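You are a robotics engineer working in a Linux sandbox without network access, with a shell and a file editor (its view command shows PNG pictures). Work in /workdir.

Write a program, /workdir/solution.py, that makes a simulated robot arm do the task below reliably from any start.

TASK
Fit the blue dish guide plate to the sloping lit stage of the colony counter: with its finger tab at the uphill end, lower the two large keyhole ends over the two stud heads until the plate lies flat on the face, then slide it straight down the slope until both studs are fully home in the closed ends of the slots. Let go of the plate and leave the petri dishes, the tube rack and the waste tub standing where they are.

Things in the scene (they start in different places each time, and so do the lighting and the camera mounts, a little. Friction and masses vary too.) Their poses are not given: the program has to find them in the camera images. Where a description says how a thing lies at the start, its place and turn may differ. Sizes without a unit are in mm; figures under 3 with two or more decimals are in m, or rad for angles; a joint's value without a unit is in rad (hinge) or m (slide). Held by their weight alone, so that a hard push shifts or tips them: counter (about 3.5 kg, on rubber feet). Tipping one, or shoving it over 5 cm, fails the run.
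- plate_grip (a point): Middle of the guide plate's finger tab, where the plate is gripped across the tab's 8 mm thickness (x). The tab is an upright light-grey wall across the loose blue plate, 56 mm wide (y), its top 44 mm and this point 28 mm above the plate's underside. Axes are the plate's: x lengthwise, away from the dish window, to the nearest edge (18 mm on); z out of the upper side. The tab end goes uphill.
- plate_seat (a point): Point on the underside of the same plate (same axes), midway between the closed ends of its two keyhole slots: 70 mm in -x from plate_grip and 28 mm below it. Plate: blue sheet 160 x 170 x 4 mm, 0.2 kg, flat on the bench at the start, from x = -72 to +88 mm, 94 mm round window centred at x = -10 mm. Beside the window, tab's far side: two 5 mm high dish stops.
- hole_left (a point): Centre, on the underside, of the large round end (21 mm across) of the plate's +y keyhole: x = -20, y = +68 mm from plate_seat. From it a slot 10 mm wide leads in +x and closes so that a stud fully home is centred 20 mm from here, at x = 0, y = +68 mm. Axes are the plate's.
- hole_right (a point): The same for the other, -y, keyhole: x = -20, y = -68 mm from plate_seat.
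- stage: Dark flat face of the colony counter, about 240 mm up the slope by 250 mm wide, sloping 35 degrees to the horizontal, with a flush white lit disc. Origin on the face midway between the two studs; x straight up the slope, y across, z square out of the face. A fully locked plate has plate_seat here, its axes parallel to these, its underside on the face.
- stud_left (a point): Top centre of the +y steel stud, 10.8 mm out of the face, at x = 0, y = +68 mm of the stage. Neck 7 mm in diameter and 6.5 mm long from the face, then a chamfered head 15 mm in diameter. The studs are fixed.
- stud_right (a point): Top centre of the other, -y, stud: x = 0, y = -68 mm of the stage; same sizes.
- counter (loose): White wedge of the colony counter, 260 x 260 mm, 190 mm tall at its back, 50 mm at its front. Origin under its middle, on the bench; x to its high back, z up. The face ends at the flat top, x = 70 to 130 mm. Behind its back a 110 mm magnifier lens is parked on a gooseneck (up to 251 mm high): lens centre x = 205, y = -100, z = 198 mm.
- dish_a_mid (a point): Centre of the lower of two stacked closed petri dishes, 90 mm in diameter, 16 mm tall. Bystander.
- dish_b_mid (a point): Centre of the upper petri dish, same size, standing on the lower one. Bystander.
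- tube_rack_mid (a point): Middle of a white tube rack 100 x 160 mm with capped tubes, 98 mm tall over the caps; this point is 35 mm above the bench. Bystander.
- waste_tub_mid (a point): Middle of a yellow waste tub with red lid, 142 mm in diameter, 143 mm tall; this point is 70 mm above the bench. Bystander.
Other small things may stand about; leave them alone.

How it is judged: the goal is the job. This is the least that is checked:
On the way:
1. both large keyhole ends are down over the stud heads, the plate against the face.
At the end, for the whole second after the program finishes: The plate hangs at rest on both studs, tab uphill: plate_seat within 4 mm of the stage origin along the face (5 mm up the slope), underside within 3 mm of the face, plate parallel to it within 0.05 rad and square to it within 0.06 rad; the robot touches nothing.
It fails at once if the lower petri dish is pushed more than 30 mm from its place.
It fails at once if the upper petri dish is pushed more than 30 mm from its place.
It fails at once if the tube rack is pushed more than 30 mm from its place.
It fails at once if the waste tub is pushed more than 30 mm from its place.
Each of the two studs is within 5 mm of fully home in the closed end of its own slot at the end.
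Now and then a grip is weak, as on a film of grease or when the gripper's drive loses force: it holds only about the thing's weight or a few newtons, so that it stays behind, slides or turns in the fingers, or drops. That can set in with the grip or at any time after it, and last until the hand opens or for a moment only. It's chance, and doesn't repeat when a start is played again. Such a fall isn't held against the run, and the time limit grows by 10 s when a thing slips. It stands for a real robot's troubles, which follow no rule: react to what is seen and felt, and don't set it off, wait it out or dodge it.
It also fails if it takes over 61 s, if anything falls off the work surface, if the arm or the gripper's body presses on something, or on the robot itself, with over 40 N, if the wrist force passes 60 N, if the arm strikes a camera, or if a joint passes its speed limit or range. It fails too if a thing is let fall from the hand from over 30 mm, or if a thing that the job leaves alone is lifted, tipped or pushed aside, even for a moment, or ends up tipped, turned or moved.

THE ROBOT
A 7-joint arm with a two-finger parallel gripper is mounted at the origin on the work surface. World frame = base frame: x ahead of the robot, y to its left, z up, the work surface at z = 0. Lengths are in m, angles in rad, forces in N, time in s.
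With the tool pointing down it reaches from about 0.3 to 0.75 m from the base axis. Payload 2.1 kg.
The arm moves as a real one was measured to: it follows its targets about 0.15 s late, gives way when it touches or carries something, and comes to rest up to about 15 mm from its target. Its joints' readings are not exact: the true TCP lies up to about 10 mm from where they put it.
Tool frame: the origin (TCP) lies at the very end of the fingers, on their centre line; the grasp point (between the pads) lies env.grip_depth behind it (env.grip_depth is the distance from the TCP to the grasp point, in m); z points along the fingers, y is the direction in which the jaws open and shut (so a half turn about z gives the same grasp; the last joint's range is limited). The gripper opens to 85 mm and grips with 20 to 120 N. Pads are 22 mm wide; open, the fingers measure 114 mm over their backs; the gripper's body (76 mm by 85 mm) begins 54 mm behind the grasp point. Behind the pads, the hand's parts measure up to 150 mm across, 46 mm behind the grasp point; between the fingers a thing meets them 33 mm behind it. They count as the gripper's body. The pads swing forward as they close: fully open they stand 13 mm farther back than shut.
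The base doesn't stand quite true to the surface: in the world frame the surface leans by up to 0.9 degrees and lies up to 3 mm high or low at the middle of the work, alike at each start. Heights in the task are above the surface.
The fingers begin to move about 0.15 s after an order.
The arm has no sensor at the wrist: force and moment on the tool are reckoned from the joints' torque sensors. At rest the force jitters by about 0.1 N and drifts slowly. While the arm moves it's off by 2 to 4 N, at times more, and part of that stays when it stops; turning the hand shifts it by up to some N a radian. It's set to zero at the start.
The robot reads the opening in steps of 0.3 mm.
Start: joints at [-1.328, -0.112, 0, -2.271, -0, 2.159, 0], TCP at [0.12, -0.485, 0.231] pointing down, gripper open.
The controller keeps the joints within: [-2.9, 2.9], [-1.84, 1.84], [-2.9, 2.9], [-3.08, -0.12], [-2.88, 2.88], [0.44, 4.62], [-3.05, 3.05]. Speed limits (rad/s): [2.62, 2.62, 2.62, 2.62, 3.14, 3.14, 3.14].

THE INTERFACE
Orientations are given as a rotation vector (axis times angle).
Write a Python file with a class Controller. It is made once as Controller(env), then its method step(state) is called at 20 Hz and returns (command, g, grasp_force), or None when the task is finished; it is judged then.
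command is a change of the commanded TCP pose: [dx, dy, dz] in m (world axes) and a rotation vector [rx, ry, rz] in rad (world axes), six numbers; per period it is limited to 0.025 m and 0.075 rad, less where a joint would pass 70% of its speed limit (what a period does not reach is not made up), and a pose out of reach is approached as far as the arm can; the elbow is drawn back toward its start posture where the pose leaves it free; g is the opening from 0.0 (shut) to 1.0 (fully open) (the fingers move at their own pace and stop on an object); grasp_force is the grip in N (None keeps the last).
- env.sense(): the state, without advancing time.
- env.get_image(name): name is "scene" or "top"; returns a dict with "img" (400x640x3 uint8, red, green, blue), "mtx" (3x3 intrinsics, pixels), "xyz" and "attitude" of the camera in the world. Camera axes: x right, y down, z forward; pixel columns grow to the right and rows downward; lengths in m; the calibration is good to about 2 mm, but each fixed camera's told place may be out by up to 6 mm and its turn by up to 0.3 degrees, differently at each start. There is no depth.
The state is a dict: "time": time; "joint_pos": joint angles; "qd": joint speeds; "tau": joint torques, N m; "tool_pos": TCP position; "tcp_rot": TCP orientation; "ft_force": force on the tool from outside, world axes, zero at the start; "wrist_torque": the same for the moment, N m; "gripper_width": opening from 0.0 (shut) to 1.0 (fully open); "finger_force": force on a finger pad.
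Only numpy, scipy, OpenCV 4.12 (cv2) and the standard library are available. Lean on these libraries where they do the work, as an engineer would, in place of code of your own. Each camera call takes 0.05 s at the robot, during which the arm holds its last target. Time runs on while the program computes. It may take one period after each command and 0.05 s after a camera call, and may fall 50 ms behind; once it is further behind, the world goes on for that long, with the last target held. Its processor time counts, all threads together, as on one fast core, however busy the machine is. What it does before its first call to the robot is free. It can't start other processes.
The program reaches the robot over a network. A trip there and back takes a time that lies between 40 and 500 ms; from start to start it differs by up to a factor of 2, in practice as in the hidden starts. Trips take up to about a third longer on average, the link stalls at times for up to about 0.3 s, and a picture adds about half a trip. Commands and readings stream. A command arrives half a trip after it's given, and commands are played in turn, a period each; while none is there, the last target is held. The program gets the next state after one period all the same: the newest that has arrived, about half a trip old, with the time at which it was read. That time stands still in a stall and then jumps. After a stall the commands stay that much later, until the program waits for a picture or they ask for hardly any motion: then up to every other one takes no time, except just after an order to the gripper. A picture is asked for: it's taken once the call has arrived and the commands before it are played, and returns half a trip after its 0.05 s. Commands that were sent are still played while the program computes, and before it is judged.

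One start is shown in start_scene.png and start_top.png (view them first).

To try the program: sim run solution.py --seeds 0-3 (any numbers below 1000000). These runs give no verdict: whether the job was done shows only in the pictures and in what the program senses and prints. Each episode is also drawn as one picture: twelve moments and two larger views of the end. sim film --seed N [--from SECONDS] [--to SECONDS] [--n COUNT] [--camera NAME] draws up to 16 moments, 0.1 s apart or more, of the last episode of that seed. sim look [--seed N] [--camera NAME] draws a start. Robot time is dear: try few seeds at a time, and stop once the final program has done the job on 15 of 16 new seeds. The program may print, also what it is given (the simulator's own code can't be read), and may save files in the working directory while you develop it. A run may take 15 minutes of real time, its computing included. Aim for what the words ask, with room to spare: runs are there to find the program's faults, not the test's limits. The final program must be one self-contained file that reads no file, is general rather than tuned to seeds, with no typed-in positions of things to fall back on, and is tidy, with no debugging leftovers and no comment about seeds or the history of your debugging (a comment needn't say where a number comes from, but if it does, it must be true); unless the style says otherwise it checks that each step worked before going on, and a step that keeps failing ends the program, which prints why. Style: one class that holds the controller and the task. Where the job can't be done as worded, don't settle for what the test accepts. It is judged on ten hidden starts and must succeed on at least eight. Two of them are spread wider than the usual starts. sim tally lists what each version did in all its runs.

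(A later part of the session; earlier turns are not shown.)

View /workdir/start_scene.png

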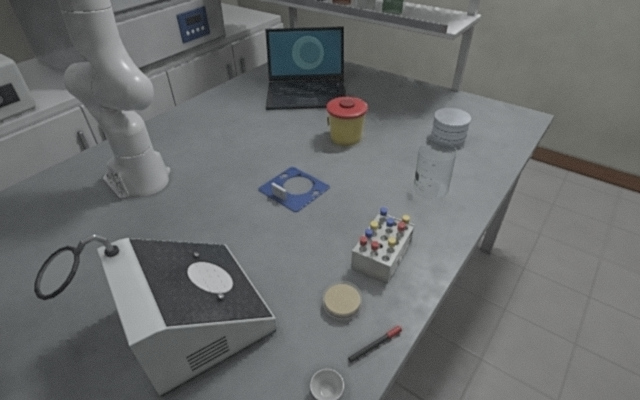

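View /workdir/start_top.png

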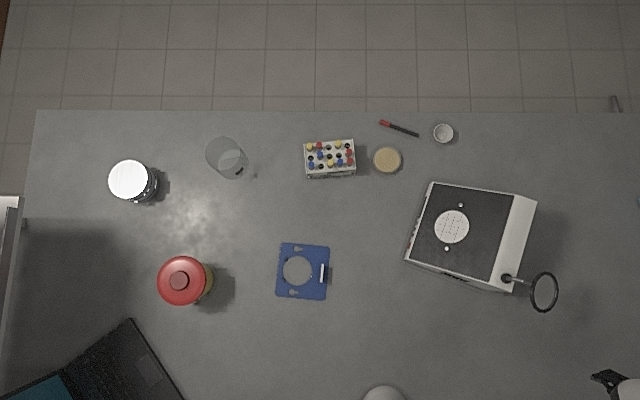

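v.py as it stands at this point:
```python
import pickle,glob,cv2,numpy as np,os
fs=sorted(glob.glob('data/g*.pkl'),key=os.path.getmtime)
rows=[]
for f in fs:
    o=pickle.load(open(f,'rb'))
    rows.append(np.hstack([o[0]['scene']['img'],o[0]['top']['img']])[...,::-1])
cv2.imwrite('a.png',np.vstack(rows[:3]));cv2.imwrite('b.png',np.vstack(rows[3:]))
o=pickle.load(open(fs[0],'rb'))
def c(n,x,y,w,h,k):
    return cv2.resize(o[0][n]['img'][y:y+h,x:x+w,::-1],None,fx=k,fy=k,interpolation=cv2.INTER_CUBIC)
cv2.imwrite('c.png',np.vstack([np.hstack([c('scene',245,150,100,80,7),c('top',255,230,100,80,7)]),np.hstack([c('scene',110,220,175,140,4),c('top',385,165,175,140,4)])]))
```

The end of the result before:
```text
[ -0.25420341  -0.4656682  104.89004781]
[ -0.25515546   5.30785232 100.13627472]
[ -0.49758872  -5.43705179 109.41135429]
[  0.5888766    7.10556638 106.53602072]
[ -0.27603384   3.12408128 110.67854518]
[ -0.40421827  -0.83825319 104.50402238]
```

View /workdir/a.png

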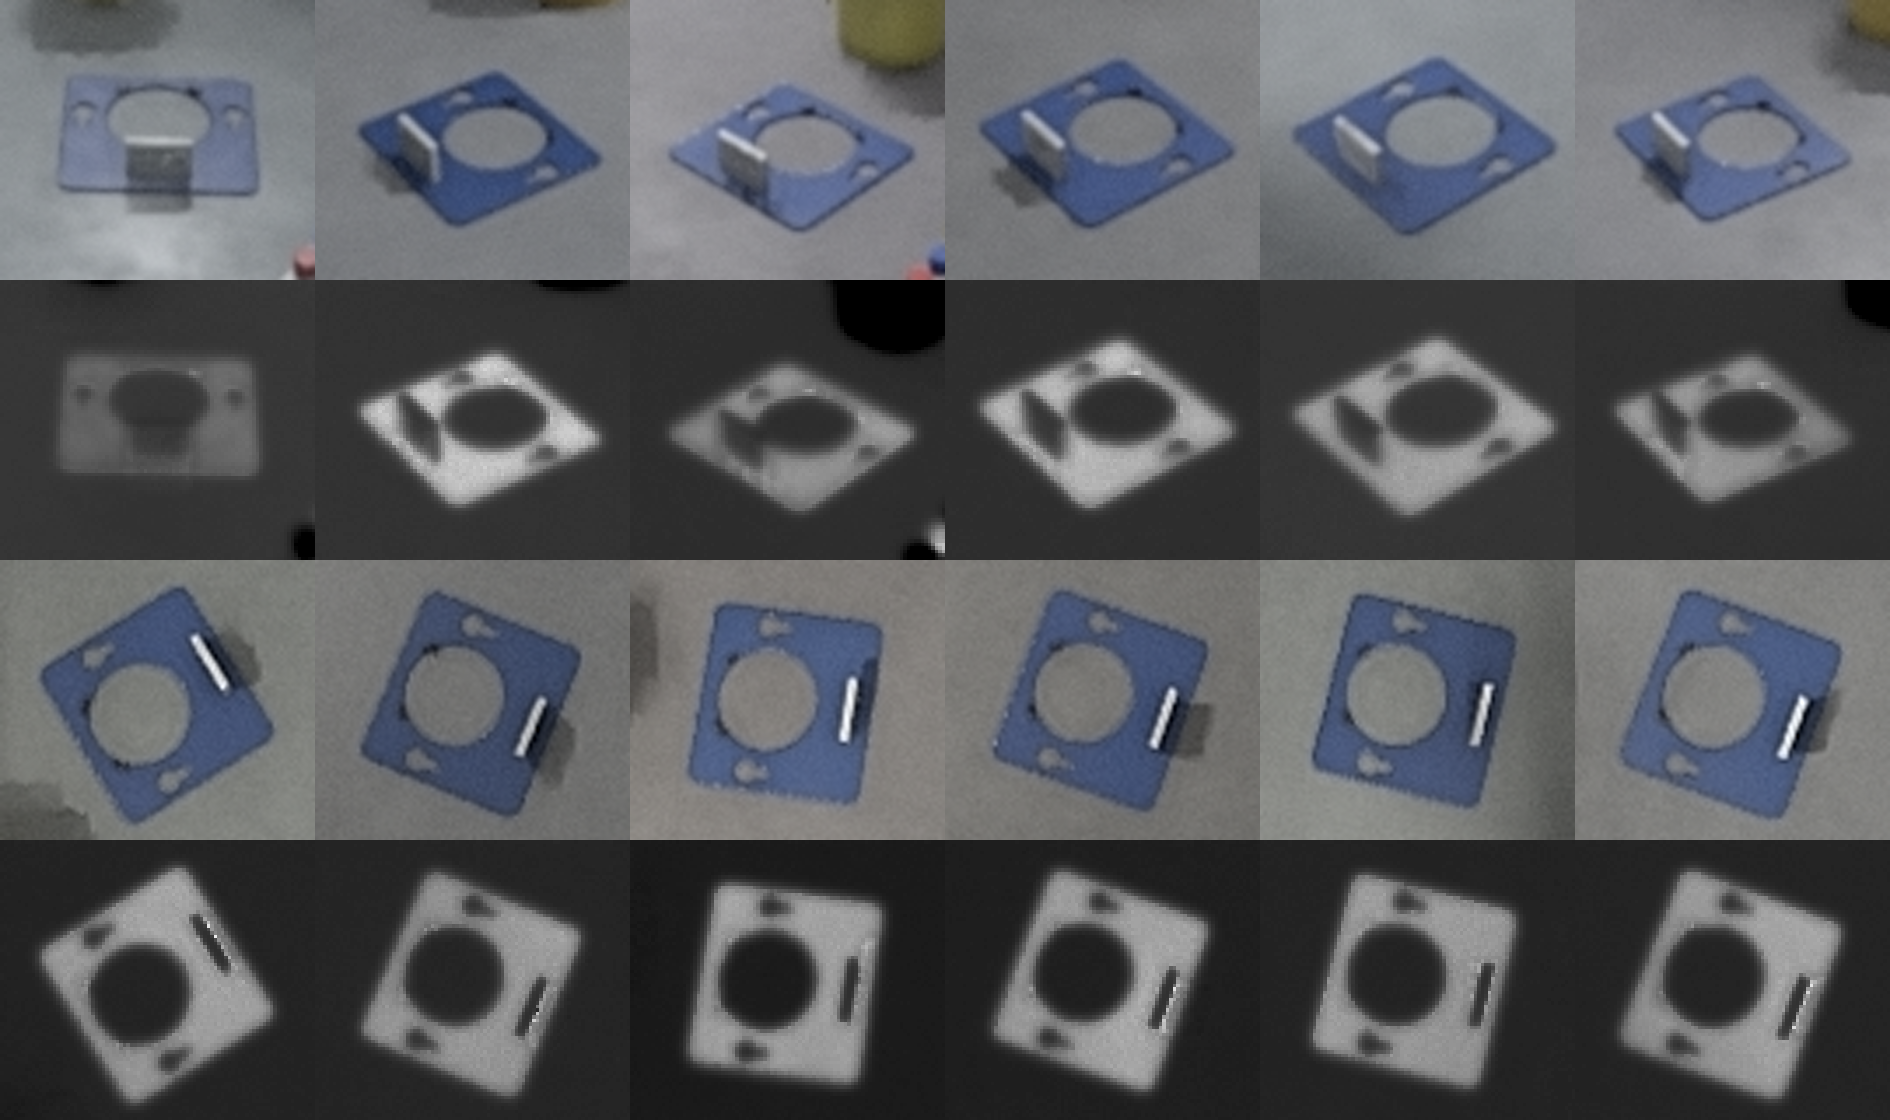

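```bash
cd /workdir; cat > head.py <<'E'
"""Fit the dish guide plate onto the two studs of the colony counter."""
import cv2
import numpy as np
from scipy.ndimage import map_coordinates
from scipy.optimize import least_squares
from scipy.spatial.transform import Rotation

CAMERAS = ("scene", "top")
PERIOD = 0.05
UP = np.array([0.0, 0.0, 1.0])

# Stage, in its own frame. The extents of the dark face and the disc were measured in pictures.
SLOPE = np.radians(35.0)
STAGE_HEIGHT = 0.112
FACE_LOW, FACE_HIGH, FACE_SIDE = -0.1035, 0.1303, 0.125
DISC_X, DISC_RADIUS = -0.010, 0.050
STUD_Y, STUD_HEIGHT = 0.068, 0.0108

# Plate, in the frame of plate_seat.
PLATE_LOW, PLATE_HIGH, PLATE_SIDE, PLATE_THICK = -0.072, 0.088, 0.085, 0.004
WINDOW_X, WINDOW_RADIUS = -0.010, 0.047
TAB_X, TAB_THICK, TAB_SIDE, TAB_TOP = 0.070, 0.008, 0.028, 0.044
SLOT_TRAVEL = 0.020


class Controller:
    """Finds plate and stage in the pictures, and runs the task as a generator of commands.

    Poses are 4x4 matrices. Poses that come from the pictures are in the cameras' world, which
    differs by some millimetres from the world of the joint readings.
    """

E
cat > vis.py <<'E'
    # ------------------------------------------------------------------ geometry

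    @staticmethod
    def pose(position=(0, 0, 0), turn=(0, 0, 0)):
        T = np.eye(4)
        T[:3, :3] = cv2.Rodrigues(np.array(turn, float))[0]
        T[:3, 3] = position
        return T

    @staticmethod
    def apply(T, points):
        return np.asarray(points) @ T[:3, :3].T + T[:3, 3]

    @staticmethod
    def difference(A, B):
        """The shift and turn, in world axes, that take pose B to pose A."""
        turn = Rotation.from_matrix(A[:3, :3] @ B[:3, :3].T).as_rotvec()
        return np.r_[A[:3, 3] - B[:3, 3], turn]

    def moved(self, T, change):
        """Pose T after a shift and a turn about its own origin, both in world axes."""
        out = self.pose(T[:3, 3] + change[:3], change[3:])
        out[:3, :3] = out[:3, :3] @ T[:3, :3]
        return out

    def relative(self, A, B):
        """Shift and turn of pose A in the axes of pose B."""
        return self.difference(np.linalg.inv(B) @ A, np.eye(4))

    def lying(self, x, y, yaw):
        return self.pose((x, y, 0), (0, 0, yaw))

    def sloping(self, x, y, yaw):
        return self.lying(x, y, yaw) @ self.pose((0, 0, STAGE_HEIGHT), (0, -SLOPE, 0))

    @staticmethod
    def outline(low, high, side, centre, radius, margin):
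        """Points and outward normals along the edges of a rectangle with a round hole."""
        xs = np.linspace(low + margin, high - margin, 22)
        ys = np.linspace(margin - side, side - margin, 22)
        angles = np.linspace(0, 2 * np.pi, 40, endpoint=False)
        rows = [(x, y, 0, n, 0, 0) for x, n in ((low, -1), (high, 1)) for y in ys]
        rows += [(x, n * side, 0, 0, n, 0) for n in (-1, 1) for x in xs]
        rows += [(centre + radius * c, radius * s, 0, -c, -s, 0)
                 for c, s in zip(np.cos(angles), np.sin(angles))]
        return np.hsplit(np.array(rows), 2)

    # ------------------------------------------------------------------ pictures

    def look(self):
        """Take a picture with each camera and keep its brightness and its blueness."""
        for name in CAMERAS:
            shot = self.env.get_image(name)
            image = shot["img"].astype(np.float32)
            self.mtx[name] = np.array(shot["mtx"])
            self.camera.setdefault(name, self.pose(shot["xyz"], shot["attitude"]))
            self.grey[name] = image @ np.float32([0.299, 0.587, 0.114])
            self.blue[name] = image[..., 2] - 0.6 * image[..., 0] - 0.4 * image[..., 1]

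    def project(self, name, points, camera=None):
        camera = self.camera[name] if camera is None else camera
        local = (points - camera[:3, 3]) @ camera[:3, :3]
        mtx = self.mtx[name]
        return local[..., :2] / local[..., 2:] * np.diag(mtx)[:2] + mtx[:2, 2]

    def ray(self, name, pixel):
        ray = self.camera[name][:3, :3] @ np.linalg.solve(self.mtx[name], [*pixel, 1.0])
        return ray / np.linalg.norm(ray)

    @staticmethod
    def sample(image, pixels):
        return map_coordinates(image, [pixels[..., 1], pixels[..., 0]], order=1, mode="nearest")

    def find_edges(self, name, image, T, points, normals, reach, span, contrast):
        """Search across each model edge for the place where the image falls off outwards.

        Returns the model points that have such an edge, its pixels and its normals in the image.
        """
        pixels = self.project(name, self.apply(T, points))
        along = self.project(name, self.apply(T, points + 1e-3 * np.cross(UP, normals))) - pixels
        outward = self.project(name, self.apply(T, points + 1e-3 * normals)) - pixels
        across = along[:, ::-1] * [-1, 1] / np.linalg.norm(along, axis=1, keepdims=True)
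        across *= np.sign(np.sum(across * outward, axis=1, keepdims=True))
        pitch = 0.5
        steps = np.arange(-reach, reach + pitch / 2, pitch)
        line = pixels[:, None] + steps[:, None] * across[:, None]
        half = span / 2 * across[:, None]
        fall = self.sample(image, line - half) - self.sample(image, line + half)
        peak = fall.argmax(axis=1)
        inner = np.clip(peak, 1, len(steps) - 2)
        before, at, after = (fall[np.arange(len(peak)), inner + k] for k in (-1, 0, 1))
        offset = steps[inner] + pitch / 2 * (after - before) / np.maximum(2 * at - before - after, 1e-6)
        found = (peak == inner) & (at > contrast)
        found &= np.all((pixels > 3) & (pixels < np.array(image.shape[::-1]) - 4), axis=1)
        return points[found], (pixels + offset[:, None] * across)[found], across[found]

    def stage_edges(self, name, stage, reach):
        points, normals = self.outline(FACE_LOW, FACE_HIGH, FACE_SIDE, DISC_X, DISC_RADIUS, 0.015)
        return self.find_edges(name, -self.grey[name], stage, points, normals, reach, 1.5, 8.0)

    def plate_edges(self, name, plate, reach, held=False):
        """Edges of the plate's blue outline, less those that the tab or the hand may hide."""
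        points, normals = self.outline(PLATE_LOW, PLATE_HIGH, PLATE_SIDE, WINDOW_X, WINDOW_RADIUS, 0.012)
        sight = self.apply(np.linalg.inv(plate), self.camera[name][:3, 3]) - points
        wall_in_view = np.sum(sight * normals, axis=1) > 0
        points[:, 2] = np.where(wall_in_view, 0.4, 1.0) * PLATE_THICK
        # Each screen is a box about the tab's axis: heights from and to, half sizes in x and y.
        screens = [(0.004, TAB_TOP, 0.009, TAB_SIDE + 0.006)]
        if held:
            screens += [(0.010, 0.060, 0.030, 0.022), (0.060, 0.110, 0.065, 0.042), (0.110, 0.330, 0.052, 0.052)]
        clear = np.ones(len(points), bool)
        for bottom, top, half_x, half_y in screens:
            for height in np.linspace(bottom, top, 8):
                crossing = points + sight * ((height - points[:, 2:]) / sight[:, 2:])
                clear &= (abs(crossing[:, 0] - TAB_X) > half_x) | (abs(crossing[:, 1]) > half_y)
        return self.find_edges(name, self.blue[name], plate, points[clear], normals[clear], reach, 2.0, 5.0)

    def edge_errors(self, name, T, edges, camera=None):
        points, pixels, across = edges
        return np.sum((self.project(name, self.apply(T, points), camera) - pixels) * across, axis=1)

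    @staticmethod
    def solve(errors, start, spread):
        """Robust fit of pixel errors, with the parameters drawn towards zero by their spread."""
        def loss(z):
            rho = np.array([np.log1p(z), 1 / (1 + z), np.zeros_like(z)])
            rho[:, :len(start)] = [z[:len(start)], np.ones(len(start)), np.zeros(len(start))]
            return rho
        return least_squares(lambda p: np.r_[p / spread, errors(p) / 0.5], start,
                             loss=loss, x_scale=0.01, max_nfev=6, ftol=1e-3).x

    def guess_stage(self):
        """Place and yaw of the stage: a bright disc on a dark face, then the face's outline."""
        pitch = 0.005
        xs, ys = np.arange(0.1, 0.95, pitch), np.arange(-0.75, 0.75, pitch)
        height = STAGE_HEIGHT + DISC_X * np.sin(SLOPE)
        grid = np.stack(np.meshgrid(xs, ys, [height], indexing="ij"), -1)[:, :, 0]
        plan = np.log(self.sample(self.grey["top"], self.project("top", grid)) + 10)
        radius = np.hypot(*np.mgrid[-16:17, -16:17]) * pitch
        disc = cv2.blur(cv2.erode(cv2.blur(plan, (3, 3)), np.uint8(radius < 0.025)), (3, 3))
        ring = np.float32((radius > 0.058) & (radius < 0.078))
        response = disc - cv2.filter2D(plan, -1, ring / ring.sum())
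        peaks = np.argwhere(response == cv2.dilate(response, np.ones((15, 15), np.uint8)))
        peaks = sorted(peaks, key=lambda ij: -response[tuple(ij)])[:4]

        points, normals = self.outline(FACE_LOW, FACE_HIGH, FACE_SIDE, DISC_X, DISC_RADIUS, 0.015)
        pairs = np.array([points + 0.004 * normals, points - 0.008 * normals])[:, ::2]
        def contrast(guesses):
            world = np.array([self.apply(self.sloping(*g), pairs) for g in guesses])
            grey = np.log(self.sample(self.grey["top"], self.project("top", world)) + 10)
            return np.clip(grey[:, 0] - grey[:, 1], -0.4, 0.4).mean(axis=1)
        back = DISC_X * np.cos(SLOPE)
        guesses = [(xs[i] - back * np.cos(yaw), ys[j] - back * np.sin(yaw), yaw)
                   for i, j in peaks for yaw in np.radians(np.arange(-180, 180, 3))]
        best = np.array(guesses[contrast(guesses).argmax()])
        guesses = best + np.mgrid[-2:3, -2:3, -2:3].reshape(3, -1).T * [0.003, 0.003, 0.02]
        return guesses[contrast(guesses).argmax()]

    def blue_blobs(self, name):
        """Mask of what is clearly blue, and the centres of its largest blobs."""
        blue = self.blue[name]
        mask = np.uint8(blue > np.median(blue[::4, ::4]) + 17)
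        count, _, stats, centres = cv2.connectedComponentsWithStats(mask)
        order = sorted(range(1, count), key=lambda k: -stats[k, cv2.CC_STAT_AREA])[:6]
        return mask, [centres[k] for k in order if stats[k, cv2.CC_STAT_AREA] > 150]

    def guess_plates(self, tilts):
        """Rough plate poses, best first, from blue blobs that both cameras see at one place."""
        masks, centres = zip(*(self.blue_blobs(name) for name in CAMERAS))
        masks = [cv2.GaussianBlur(np.float32(mask), (0, 0), 1.5) for mask in masks]
        origins = [self.camera[name][:3, 3] for name in CAMERAS]
        places = []
        for a in (self.ray(CAMERAS[0], c) for c in centres[0]):
            for b in (self.ray(CAMERAS[1], c) for c in centres[1]):
                s, t = np.linalg.lstsq(np.c_[a, -b], origins[1] - origins[0], rcond=None)[0]
                p, q = origins[0] + s * a, origins[1] + t * b
                if np.linalg.norm(p - q) < 0.04 and -0.04 < q[2] < 0.3 and np.hypot(*q[:2]) < 0.9:
                    places.append(q)
        x, y = np.mgrid[-0.09:0.11:0.015, -0.105:0.11:0.015].reshape(2, -1)
        solid = ((x > PLATE_LOW) & (x < PLATE_HIGH) & (abs(y) < PLATE_SIDE)
                 & (np.hypot(x - WINDOW_X, y) > WINDOW_RADIUS))
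        weights = np.where(solid, 1 / solid.sum(), -1 / (~solid).sum())
        middle = np.array([x[solid].mean(), 0, 0])
        points = np.c_[x, y, 0 * x] - middle
        yaws = Rotation.from_rotvec(np.outer(np.radians(np.arange(0, 360, 10)), UP)).as_matrix()
        turns = (Rotation.from_rotvec(tilts).as_matrix()[:, None] @ yaws).reshape(-1, 3, 3)
        guesses = []
        for place in places:
            world = points @ turns.transpose(0, 2, 1) + place
            score = sum(self.sample(mask, self.project(name, world)) @ weights
                        for name, mask in zip(CAMERAS, masks))
            for k in np.argsort(-score)[:6]:
                T = self.pose(place - turns[k] @ middle)
                T[:3, :3] = turns[k]
                guesses.append((score[k], T))
        return [T for _, T in sorted(guesses, key=lambda g: -g[0])[:6]]

    def fit_plate(self, guess, spread, held=False, reaches=(7, 4, 2.5, 2)):
        """Refine a plate pose. Also returns how many edge points agree, for each camera."""
        change = np.zeros(6)
        place = lambda p: guess @ self.pose(p[:3], p[3:])
        for reach in reaches:
            edges = {n: self.plate_edges(n, place(change), reach, held) for n in CAMERAS}
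            errors = lambda p: np.concatenate([self.edge_errors(n, place(p), edges[n]) for n in CAMERAS])
            change = self.solve(errors, change, np.array(spread))
        plate = place(change)
        return plate, np.array([np.sum(abs(self.edge_errors(n, plate, edges[n])) < 0.8) for n in CAMERAS])

    def find_plate(self, tilts):
        """The loose plate's pose, searched for among the given tilts, or None."""
        best, support = None, 110
        for guess in self.guess_plates(tilts):
            plate, agree = self.fit_plate(guess, [0.03] * 3 + [0.3] * 3)
            if agree.sum() > support:
                best, support = plate, agree.sum()
            if support > 190:
                break
        return best

    def survey(self):
        """Fit stage, plate, the bench's lean and both cameras' mounting errors together."""
        plate = self.find_plate(np.zeros((1, 3)))
        if plate is None:
            return False
        plate_guess = np.r_[plate[:2, 3], np.arctan2(plate[1, 0], plate[0, 0])]
        stage_guess = self.guess_stage()
        middle = np.r_[(plate_guess[:2] + stage_guess[:2]) / 2, 0]
        spread = np.r_[[0.05, 0.05, 0.3] * 2, 0.002, 0.008, 0.008, [0.003] * 12]

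        def scene(p):
            bench = self.pose(middle + p[6] * UP, (p[7], p[8], 0)) @ self.pose(-middle)
            cameras = {n: self.moved(self.camera[n], c) for n, c in zip(CAMERAS, p[9:].reshape(2, 6))}
            return bench @ self.sloping(*stage_guess + p[:3]), bench @ self.lying(*plate_guess + p[3:6]), cameras

        def errors(p):
            *things, cameras = scene(p)
            return np.concatenate([self.edge_errors(n, things[k], e, cameras[n]) for k, n, e in edges])

        fit = np.zeros(len(spread))
        for reach in (7, 5, 3, 2, 2):
            *things, cameras = scene(fit)
            told, self.camera = self.camera, cameras
            edges = [(0, n, self.stage_edges(n, things[0], reach)) for n in CAMERAS]
            edges += [(1, n, self.plate_edges(n, things[1], reach)) for n in CAMERAS]
            self.camera = told
            fit = self.solve(errors, fit, spread)
        self.stage, self.plate, self.camera = scene(fit)
        agree = [np.sum(abs(self.edge_errors(n, (self.stage, self.plate)[k], e)) < 0.8) for k, n, e in edges]
        self.dbg = (fit, agree, [np.std(self.edge_errors(n, (self.stage, self.plate)[k], e)) for k, n, e in edges])
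        return min(agree) > 45

E
cat > tv.py <<'E'
import pickle,glob,os,time
exec(open('head.py').read()+open('vis.py').read())
np.set_printoptions(precision=2,suppress=True,linewidth=200)
class Env:
    def __init__(s,o):s.o=o
    def get_image(s,n):return s.o[n]
for f in sorted(glob.glob('data/g*.pkl'),key=os.path.getmtime):
  for o in pickle.load(open(f,'rb'))[:2]:
    c=Controller();c.env=Env(o);c.mtx={};c.camera={};c.grey={};c.blue={}
    t=time.process_time();c.look();ok=c.survey();t=time.process_time()-t
    print(ok,round(t,2),c.stage[:3,3]*1e3,c.plate[:3,3]*1e3,c.dbg[0][6:]*1e3,np.array(c.dbg[1]),np.array(c.dbg[2]))
    p,a=c.fit_plate(c.plate,[.03]*3+[.3]*3);print('     free',c.relative(p,c.plate)*1e3,a)
E
python3 tv.py
```

```text
Traceback (most recent call last):
  File "/workdir/tv.py", line 11, in <module>
    print(ok,round(t,2),c.stage[:3,3]*1e3,c.plate[:3,3]*1e3,c.dbg[0][6:]*1e3,np.array(c.dbg[1]),np.array(c.dbg[2]))
                        ^^^^^^^
AttributeError: 'Controller' object has no attribute 'stage'
```

```bash
cd /workdir; cat > t2.py <<'E'
exec(open('tv.py').read().split('for f in')[0])
for f in sorted(glob.glob('data/g*.pkl'),key=os.path.getmtime):
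    o=pickle.load(open(f,'rb'))[0]
    c=Controller();c.env=Env(o);c.mtx={};c.camera={};c.grey={};c.blue={}
    c.look();print([c.blue_blobs(n)[1] for n in CAMERAS])
    for g in c.guess_plates(np.zeros((1,3)))[:3]:
        p,a=c.fit_plate(g,[.03]*3+[.3]*3);print(c.relative(g,np.eye(4))*1e3,c.relative(p,np.eye(4))*1e3,a)
E
python3 t2.py
```

```text
[[array([290.72,  53.26]), array([353.9 , 193.58]), array([315.63, 192.74]), array([176.34,  21.1 ])], [array([270.36, 221.22]), array([ 36.38, 391.33]), array([633.31, 200.37])]]
[[array([290.75,  54.71]), array([307.57, 188.1 ]), array([172.47,  29.11])], [array([292.27, 238.84]), array([ 54.14, 380.93])]]
[  472.49   304.34    -6.78    -0.      -0.   -1919.86] [  472.05   301.55    -3.83    -8.35   -26.03 -1935.3 ] [114 121]
[  474.8    303.27    -6.78    -0.      -0.   -2094.4 ] [  472.05   301.54    -3.82    -9.13   -25.68 -1935.43] [115 121]
[  470.03   305.      -6.78    -0.      -0.   -1745.33] [  472.05   301.55    -3.83    -7.95   -26.09 -1935.21] [114 121]
[[array([286.98,  64.28]), array([313.69, 188.26]), array([173.57,  33.91])], [array([272.12, 248.88]), array([ 48.83, 392.11]), array([631.23, 196.8 ])]]
[  461.98   365.08   -15.97    -0.      -0.   -1745.33] [  462.25   361.1    -12.85     4.05     8.17 -1728.81] [114 120]
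[  459.44   365.31   -15.97    -0.      -0.   -1570.8 ] [  462.25   361.1    -12.87     3.71     9.02 -1728.24] [114 120]
[  464.44   364.42   -15.97    -0.      -0.   -1919.86] [  462.25   361.09   -12.85     4.25     8.08 -1729.15] [114 120]
[[array([290.51,  52.01]), array([309.75, 198.37])], [array([295.15, 233.96]), array([ 34.14, 388.37]), array([628.05, 208.04])]]
[  513.87   268.69     0.8     -0.      -0.   -1919.86] [  512.26   265.05     3.66     2.85   -20.68 -1897.28] [104 119]
[  511.41   269.35     0.8     -0.      -0.   -1745.33] [  512.28   265.05     3.67     3.38   -19.27 -1897.21] [104 119]
[  516.18   267.61     0.8     -0.      -0.   -2094.4 ] [  512.24   265.01     3.65     3.24   -19.81 -1898.44] [104 118]
[[array([293.46,  63.41]), array([273.44, 216.96])], [array([327.75, 258.16]), array([ 44.85, 388.21]), array([635.42, 208.14])]]
[  431.55   182.33    -1.67    -0.      -0.   -1745.33] [  433.09   178.96     1.73    -3.46   -17.48 -1804.13] [120 123]
[  434.01   181.67    -1.67    -0.      -0.   -1919.86] [  433.08   178.98     1.72    -3.71   -17.37 -1804.39] [120 123]
[  429.02   182.56    -1.67    -0.      -0.   -1570.8 ] [  433.1    178.96     1.74    -3.72   -17.26 -1803.97] [120 123]
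[[array([285.97,  59.08]), array([284.94, 183.02]), array([172.24,  28.93])], [array([280.43, 268.15]), array([ 41.47, 391.  ]), array([630.14, 197.58])]]
[  394.41   321.38    -7.91    -0.      -0.   -1919.86] [  393.9    318.02    -5.06     1.82   -11.03 -1931.73] [105 120]
[  391.95   322.04    -7.91    -0.      -0.   -1745.33] [  393.89   318.02    -5.03     0.77   -10.73 -1931.68] [103 121]
[  396.72   320.3     -7.91    -0.      -0.   -2094.4 ] [  393.93   318.01    -5.       1.98   -10.89 -1932.74] [106 121]
```

```bash
cd /workdir; python3 - <<'E'
s=open('vis.py').read()
a=s.index('    def blue_blobs');b=s.index('        origins = [')
s=s[:a]+'''    def blue_blobs(self, name):
        """Soft mask of what is blue, and the centres of its largest blobs, pale and strong."""
        blue = cv2.GaussianBlur(self.blue[name] - np.median(self.blue[name][::4, ::4]), (0, 0), 1.0)
        found = []
        for level in (18, 9):
            count, _, stats, centres = cv2.connectedComponentsWithStats(np.uint8(blue > level))
            area = stats[:, cv2.CC_STAT_AREA]
            order = sorted((k for k in range(1, count) if 150 < area[k] < 12000), key=lambda k: -area[k])
            found += [centres[k] for k in order[:6] if all(np.hypot(*centres[k] - c) > 3 for c in found)]
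        return np.clip((blue - 5) / 18, 0, 1), found

    def guess_plates(self, tilts):
        """Rough plate poses, best first, from blue blobs that both cameras see at one place."""
        masks, centres = zip(*(self.blue_blobs(name) for name in CAMERAS))
'''+s[b:]
open('vis.py','w').write(s)
E
python3 tv.py
```

```text
True 1.03 [ 579.72 -208.77  115.01] [545.27 342.07   1.5 ] [ 2.24 -2.4  -5.43 -0.76  1.71 -5.38 -1.58 -3.18 -1.87  0.78 -1.71  0.34 -1.9   0.92  1.28] [114 128 100 126] [0.45 0.18 0.44 0.33]
     free [ -0.07   0.07  -0.15 -12.03  -7.24   1.88] [105 125]
True 1.2 [ 579.7 -208.7  115. ] [545.21 342.21   1.45] [ 2.21 -2.49 -5.31 -0.68  1.71 -5.3  -1.57 -3.07 -1.89  0.69 -1.71  0.32 -1.85  0.87  1.24] [111 128 104 126] [0.49 0.18 0.42 0.34]
     free [ -0.05   0.05  -0.3  -11.05  -7.05   2.02] [105 126]
False 0.6 [ 526.29 -208.89  112.44] [469.75 303.61  -3.11] [-1.3  -6.71 -2.08  1.07 -1.02  1.86  1.32  0.73  1.29 -1.07  1.01  1.07  0.93  1.02 -1.38] [ 10  33 120 121] [0.7  0.75 0.47 0.37]
     free [ 0.01  0.03  0.07  6.81 -8.45 -0.22] [116 121]
False 0.36 [ 529.36 -206.83  111.07] [469.51 304.57  -2.79] [-1.85 -3.39 -2.05  1.04 -1.7   2.7   1.42  0.98  0.36 -1.03  1.69  1.46  1.12  1.17  0.03] [  7  32 122 121] [0.99 0.77 0.43 0.34]
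     free [ 0.02  0.03  0.03  7.14 -9.12 -0.36] [119 122]
True 0.64 [ 550.12 -115.03  112.12] [467.8  350.73   0.76] [ 0.44  1.84 -2.54 -2.74  3.21 -1.4   1.92  0.95 -0.41  2.69 -3.13  0.4  -4.55 -2.66  0.23] [110 128 118 126] [0.48 0.17 0.4  0.32]
     free [-0.15 -0.12 -0.49  5.34 -9.75  0.84] [120 126]
True 0.84 [ 550.05 -115.09  112.04] [467.73 350.77   0.71] [ 0.38  1.93 -2.68 -2.64  3.21 -1.4   1.86  1.03 -0.31  2.59 -3.13  0.56 -4.52 -2.69  0.06] [110 128 117 125] [0.48 0.17 0.42 0.34]
     free [-0.17 -0.09 -0.57  7.6  -9.16 -0.34] [120 125]
True 0.92 [ 548.99 -200.69  112.89] [510.4  266.17   1.15] [ 1.04  1.06 -6.09 -0.55  0.18  0.3   0.03 -1.74 -0.67  0.58 -0.19 -2.64  0.37  2.83  0.95] [107 128 120 124] [0.49 0.21 0.43 0.31]
     free [  0.01   0.    -0.08   4.91 -14.74  -1.03] [121 125]
True 0.94 [ 548.95 -200.58  112.95] [510.32 266.39   1.12] [ 1.05  0.85 -5.98 -0.47  0.06  0.37  0.21 -1.67 -0.73  0.51 -0.08 -2.73  0.31  2.82  1.03] [108 128 120 125] [0.49 0.21 0.42 0.31]
     free [  0.02   0.01  -0.06   7.4  -14.13  -0.9 ] [120 126]
True 0.93 [ 597.5  -176.83  112.05] [435.44 178.6   -0.75] [-0.36 -0.52 -3.82 -2.61  0.32 -1.96 -1.25 -2.46 -2.61  2.58 -0.32  2.77 -0.29  0.39  4.13] [107 128 121 123] [0.54 0.17 0.44 0.34]
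     free [  0.05   0.    -0.2    9.97 -16.15  -1.23] [118 123]
True 0.91 [ 597.42 -176.87  111.99] [435.43 178.51  -0.7 ] [-0.37 -0.38 -3.41 -2.67  0.47 -1.9  -1.41 -2.53 -2.4   2.64 -0.47  2.73 -0.18  0.42  3.86] [107 128 121 123] [0.53 0.17 0.43 0.34]
     free [  0.03   0.01  -0.19   8.84 -15.5    0.75] [122 123]
True 0.93 [ 586.95 -140.25  112.68] [396.71 315.22  -1.12] [-0.24 -1.95 -4.78 -2.51  0.71 -1.14  1.11 -1.16 -3.03  2.48 -0.69  1.67 -2.01 -0.05  4.36] [113 128 121 123] [0.49 0.18 0.43 0.36]
     free [ -0.08  -0.01  -0.37   7.88 -12.49   0.95] [115 123]
True 0.94 [ 586.88 -140.29  112.73] [396.73 315.17  -1.01] [-0.16 -1.78 -4.88 -2.35  0.74 -1.18  1.05 -0.9  -2.92  2.32 -0.73  1.54 -2.01 -0.23  4.11] [113 128 125 123] [0.48 0.18 0.4  0.36]
     free [-0.1  -0.04 -0.37  7.18 -9.67  0.61] [118 123]
```

```bash
cd /workdir; cat > t2.py <<'E'
exec(open('tv.py').read().split('for f in')[0])
def draw(c,n,items,ctr,k=4,w=200,h=170):
    u=c.project(n,ctr).astype(int)-[w//2,h//2];u=np.clip(u,0,[640-w,400-h])
    im=cv2.resize(c.env.o[n]['img'][u[1]:u[1]+h,u[0]:u[0]+w,::-1],None,fx=k,fy=k,interpolation=cv2.INTER_CUBIC)
    for T,e in items:
        r=c.edge_errors(n,T,e);p=c.project(n,c.apply(T,e[0]))
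        for a,b in zip(p,p-e[2]*r[:,None]*6):
            f=lambda a:tuple(np.round((a-u+.5)*k-.5).astype(int).tolist())
            cv2.line(im,f(a),f(b),(0,0,255));cv2.circle(im,f(a),1,(0,255,0))
    return im
if __name__=='__main__':
  T=[]
  for f in sorted(glob.glob('data/g*.pkl'),key=os.path.getmtime)[:4]:
    o=pickle.load(open(f,'rb'))[0]
    c=Controller();c.env=Env(o);c.mtx={};c.camera={};c.grey={};c.blue={}
    c.look();print(c.guess_stage());c.survey()
    T.append(np.vstack([draw(c,'scene',[(c.stage,c.stage_edges('scene',c.stage,2))],c.stage[:3,3],k=2.5),draw(c,'top',[(c.stage,c.stage_edges('top',c.stage,2))],c.stage[:3,3],k=2.5),draw(c,'scene',[(c.plate,c.plate_edges('scene',c.plate,2))],c.plate[:3,3],k=5,w=100,h=70),draw(c,'top',[(c.plate,c.plate_edges('top',c.plate,2))],c.plate[:3,3],k=5,w=100,h=80)]))
  cv2.imwrite('a.png',np.hstack(T))
E
python3 t2.py
```

View /workdir/a.png

```text
[ 0.58 -0.21 -2.29]
[ 0.52 -0.22 -1.01]
[ 0.54 -0.1  -1.79]
[ 0.55 -0.2  -2.26]
```

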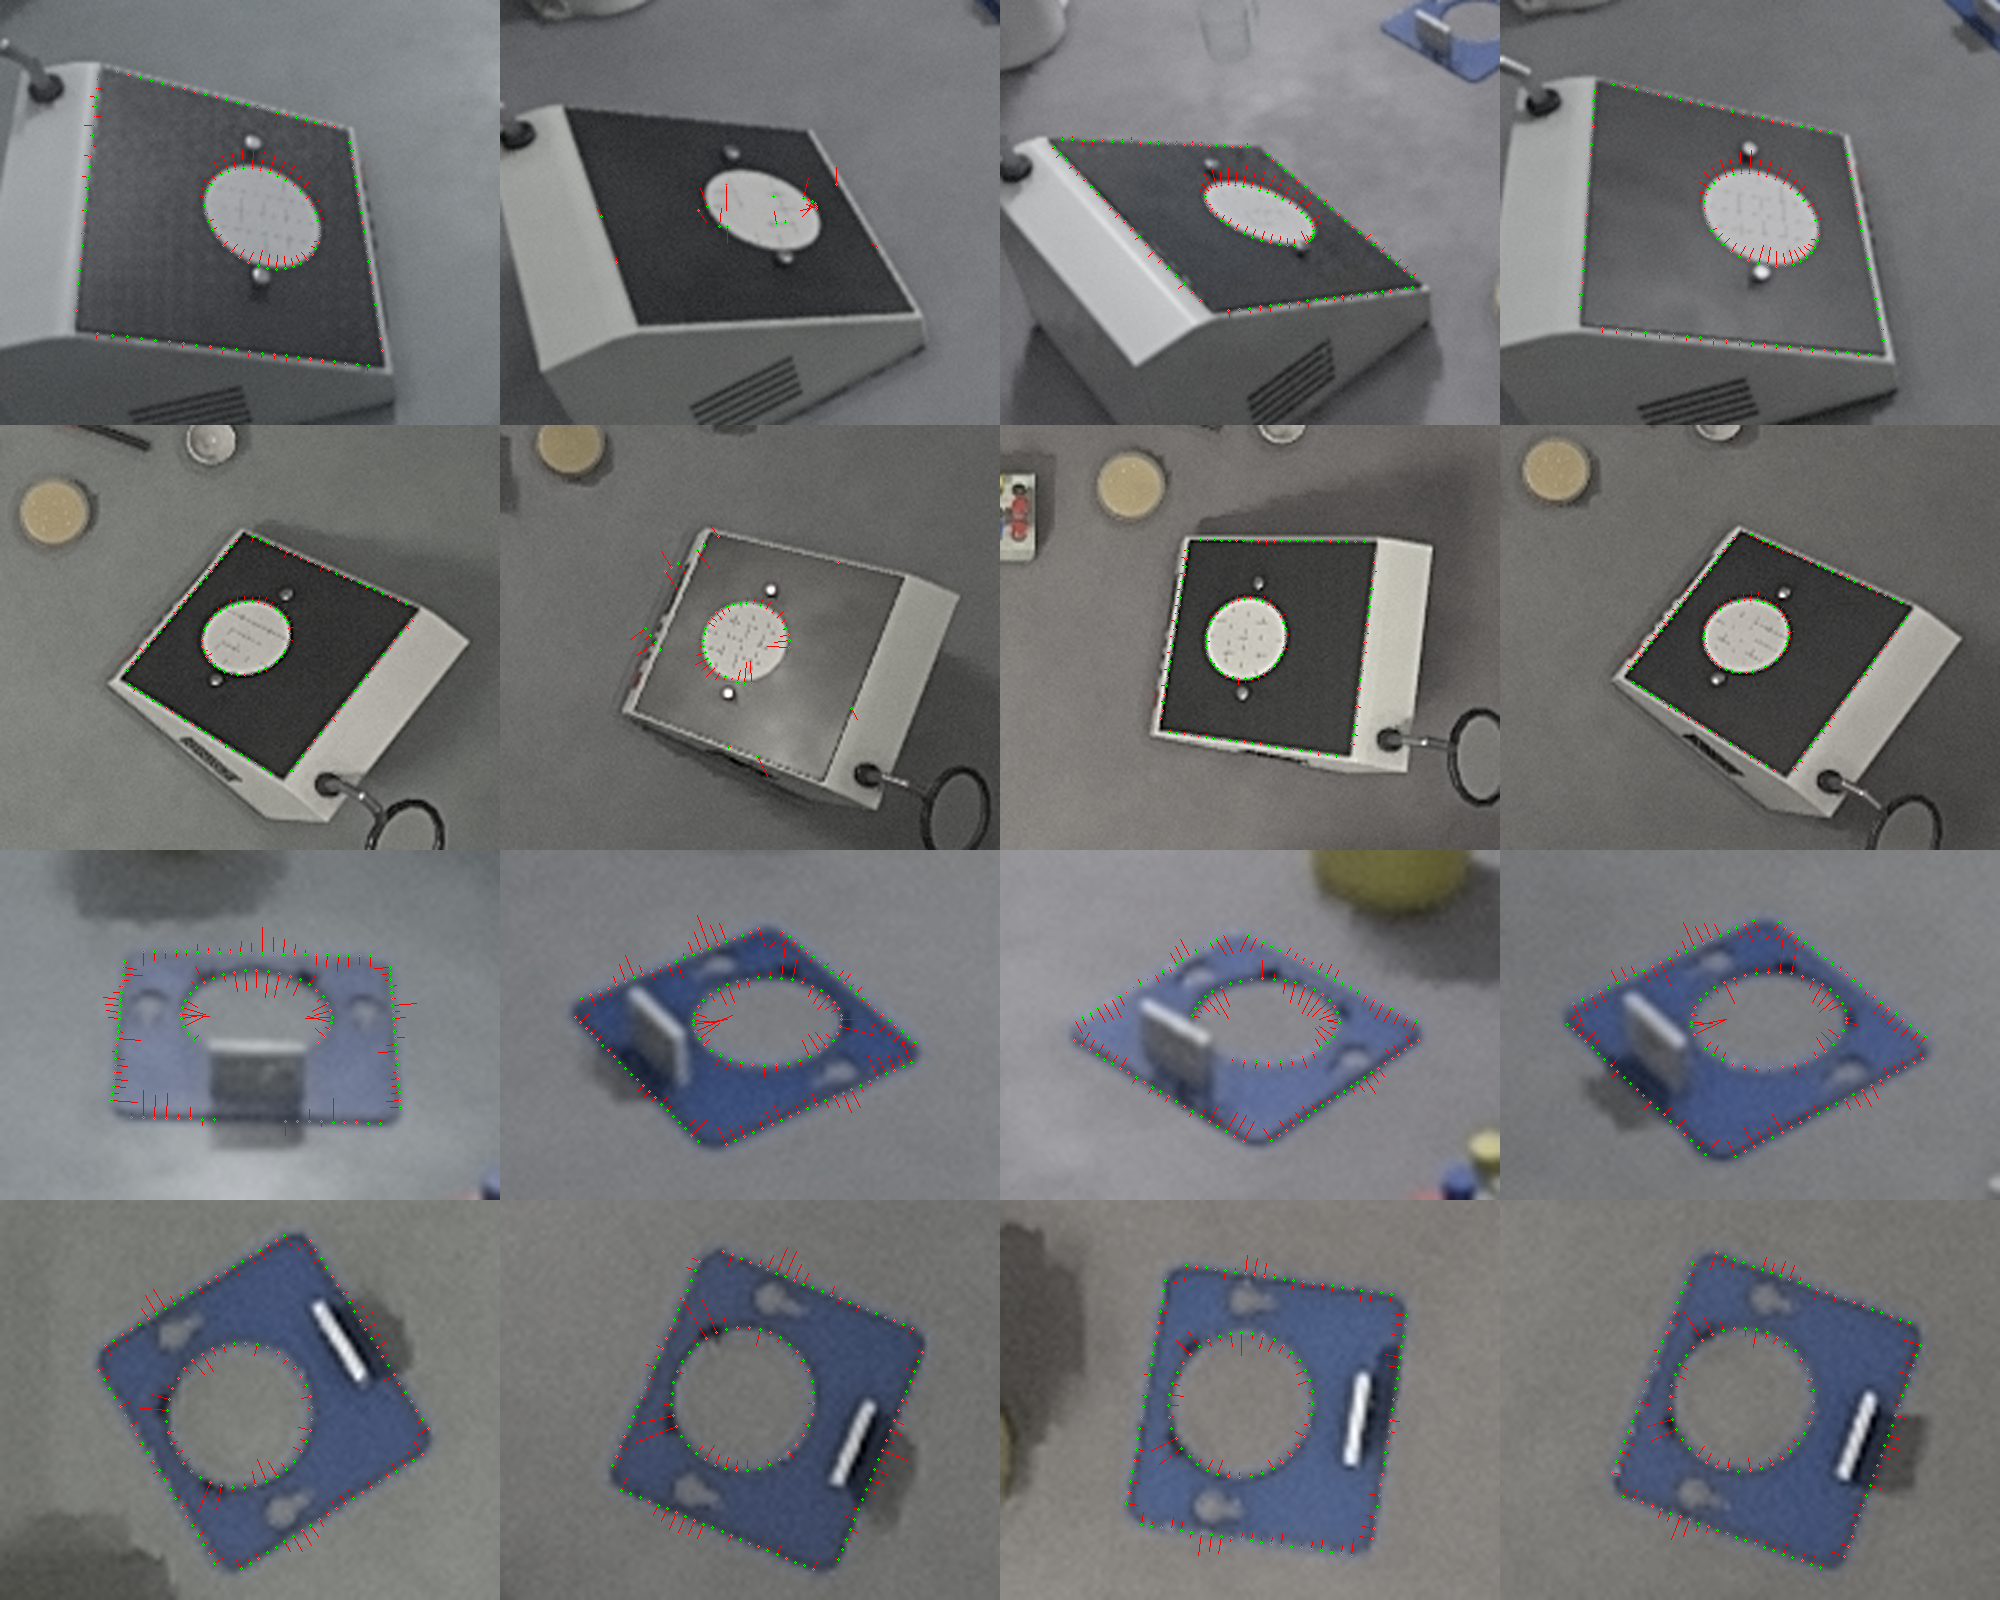

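```bash
cd /workdir; python3 - <<'E'
s=open('vis.py').read()
a=s.index('        points, normals = self.outline(FACE_LOW, FACE_HIGH, FACE_SIDE, DISC_X, DISC_RADIUS, 0.015)\n        pairs');b=s.index('    def blue_blobs')
s=s[:a]+'''        # Each side of the face scores by the best step from dark to bright near where it should be.
        points, normals = (a[:88].reshape(4, 22, 1, 3)[:, ::3] for a in self.face_outline())
        probes = points + normals * np.arange(-0.018, 0.019, 0.003)[:, None]
        back = DISC_X * np.cos(SLOPE)
        guesses = [(xs[i] - back * np.cos(yaw), ys[j] - back * np.sin(yaw), yaw)
                   for i, j in peaks for yaw in np.radians(np.arange(-180, 180, 3))]
        world = np.array([self.apply(self.sloping(*g), probes.reshape(-1, 3)) for g in guesses])
        score = 0
        for name in CAMERAS:
            grey = np.log(self.sample(self.grey[name], self.project(name, world)) + 10)
            grey = grey.reshape(-1, *probes.shape[:3])
            step = np.clip(grey[..., 2:] - grey[..., :-2], -0.4, 0.4)
            score = score + step.mean(axis=2).max(axis=2).sum(axis=1)
        return np.array(guesses[score.argmax()])

'''+s[b:]
s=s.replace("[:4]\n\n        # Each","[:3]\n\n        # Each")
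s=s.replace('''        points, normals = self.outline(FACE_LOW, FACE_HIGH, FACE_SIDE, DISC_X, DISC_RADIUS, 0.015)
        return self.find_edges(name, -self.grey[name], stage, points, normals, reach, 1.5, 8.0)''','''        return self.find_edges(name, -self.grey[name], stage, *self.face_outline(), reach, 1.5, 8.0)''')
s=s.replace('''    # ------------------------------------------------------------------ pictures
''','''    def face_outline(self):
        points, normals = self.outline(FACE_LOW, FACE_HIGH, FACE_SIDE, DISC_X, DISC_RADIUS, 0.015)
        points[:88, 2] = FACE_SUNK
        return points, normals

    def plate_outline(self):
        """The plate's edges, less the parts where keyholes or dish stops blur into them."""
        points, normals = self.outline(PLATE_LOW, PLATE_HIGH, PLATE_SIDE, WINDOW_X, WINDOW_RADIUS, 0.014)
        x, y = points[:, 0], abs(points[:, 1])
        keyhole = (y > STUD_Y) & (abs(x + 0.017) < 0.021)
        stop = np.hypot(x + 0.047, y - 0.029) < 0.012
        return points[~keyhole & ~stop], normals[~keyhole & ~stop]

    # ------------------------------------------------------------------ pictures
''')
s=s.replace("points, normals = self.outline(PLATE_LOW, PLATE_HIGH, PLATE_SIDE, WINDOW_X, WINDOW_RADIUS, 0.012)","points, normals = self.plate_outline()")
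s=s.replace("support > 190","support > 170").replace("None, 110","None, 100")
open('vis.py','w').write(s)
h=open('head.py').read().replace("DISC_X, DISC_RADIUS =","FACE_SUNK = 0.0\nDISC_X, DISC_RADIUS =");open('head.py','w').write(h)
E
cat > t3.py <<'E'
exec(open('t2.py').read().split('if __name')[0])
for FACE_SUNK in (0,-.001,-.002,-.003):
  print(FACE_SUNK);tiles=[]
  for f in sorted(glob.glob('data/g*.pkl'),key=os.path.getmtime):
    o=pickle.load(open(f,'rb'))[0]
    c=Controller();c.env=Env(o);c.mtx={};c.camera={};c.grey={};c.blue={}
    c.look();ok=c.survey();print(ok,c.dbg[0][6:9]*1e3,np.array(c.dbg[1]),np.array(c.dbg[2]))
    col=[]
    if FACE_SUNK==-.002:
      for n in CAMERAS:
       for sy in(-1,1):
        ctr=c.apply(c.stage,[0,sy*.068,.009]);u=c.project(n,ctr);X,Y=np.meshgrid(np.arange(-125,125)/14+u[0],np.arange(-125,125)/14+u[1])
        im=cv2.cvtColor(cv2.remap(c.grey[n],X.astype('f4'),Y.astype('f4'),cv2.INTER_CUBIC).clip(0,255).astype('u1'),8)
        for z,r,cl in((.0065,.0075,(0,0,255)),(.0108,.006,(0,0,255)),(0,.0035,(0,255,0))):
            a=np.linspace(0,6.3,30);p=(c.project(n,c.apply(c.stage,np.c_[r*np.cos(a),r*np.sin(a)+sy*.068,0*a+z]))-u)*14+125
            cv2.polylines(im,[p.astype('i4')],True,cl)
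        col.append(im)
      tiles.append(np.vstack(col));cv2.imwrite('a.png',np.hstack(tiles))
E
python3 t3.py
```

View /workdir/a.png

```text
0
True [ 2.04 -2.89 -5.62] [114 128  84 110] [0.46 0.19 0.44 0.25]
True [ 0.63 -7.06 -3.13] [114 127 104 109] [0.41 0.26 0.43 0.25]
True [ 0.32  1.45 -3.31] [110 128  99 110] [0.48 0.17 0.39 0.26]
True [ 0.86  0.69 -6.9 ] [108 128 106 110] [0.49 0.22 0.38 0.23]
True [-0.57 -1.05 -4.65] [108 128 106 110] [0.54 0.18 0.36 0.27]
True [-0.43 -2.16 -5.52] [113 128 106 110] [0.49 0.19 0.4  0.25]
-0.001
True [ 2.38 -3.85 -5.41] [121 128  85 110] [0.36 0.18 0.44 0.25]
True [ 1.03 -7.79 -2.87] [120 127 105 110] [0.31 0.25 0.43 0.26]
True [ 0.63  0.71 -3.28] [117 128 100 110] [0.36 0.19 0.4  0.27]
True [ 1.22 -0.47 -6.82] [120 128 106 110] [0.39 0.21 0.38 0.24]
True [-0.07 -2.29 -5.49] [113 128 108 110] [0.49 0.16 0.36 0.28]
True [-0.03 -3.41 -6.07] [116 128 103 110] [0.37 0.19 0.39 0.26]
-0.002
True [ 2.67 -4.67 -4.95] [127 128  85 110] [0.3  0.2  0.44 0.26]
True [ 1.4  -8.63 -2.63] [128 127 106 110] [0.27 0.24 0.43 0.26]
True [ 0.73  0.38 -2.48] [127 128 100 110] [0.33 0.21 0.4  0.28]
True [ 1.54 -1.42 -6.53] [124 128 106 110] [0.33 0.22 0.37 0.24]
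True [ 0.39 -3.35 -6.13] [119 128 109 110] [0.43 0.18 0.36 0.28]
True [ 0.32 -4.28 -6.11] [126 128 102 110] [0.29 0.2  0.39 0.26]
-0.003
True [ 2.87 -5.7  -4.3 ] [128 128  85 110] [0.31 0.23 0.44 0.26]
True [ 1.65 -9.64 -2.48] [119 127 107 110] [0.33 0.25 0.43 0.27]
True [ 0.75 -0.17 -1.88] [123 128 100 110] [0.38 0.24 0.39 0.28]
True [ 1.8  -2.45 -5.99] [128 128 106 110] [0.3  0.24 0.37 0.24]
True [ 0.73 -4.39 -6.02] [115 128 109 110] [0.45 0.22 0.36 0.28]
True [ 0.61 -5.22 -6.06] [128 128 101 110] [0.28 0.23 0.39 0.27]
```

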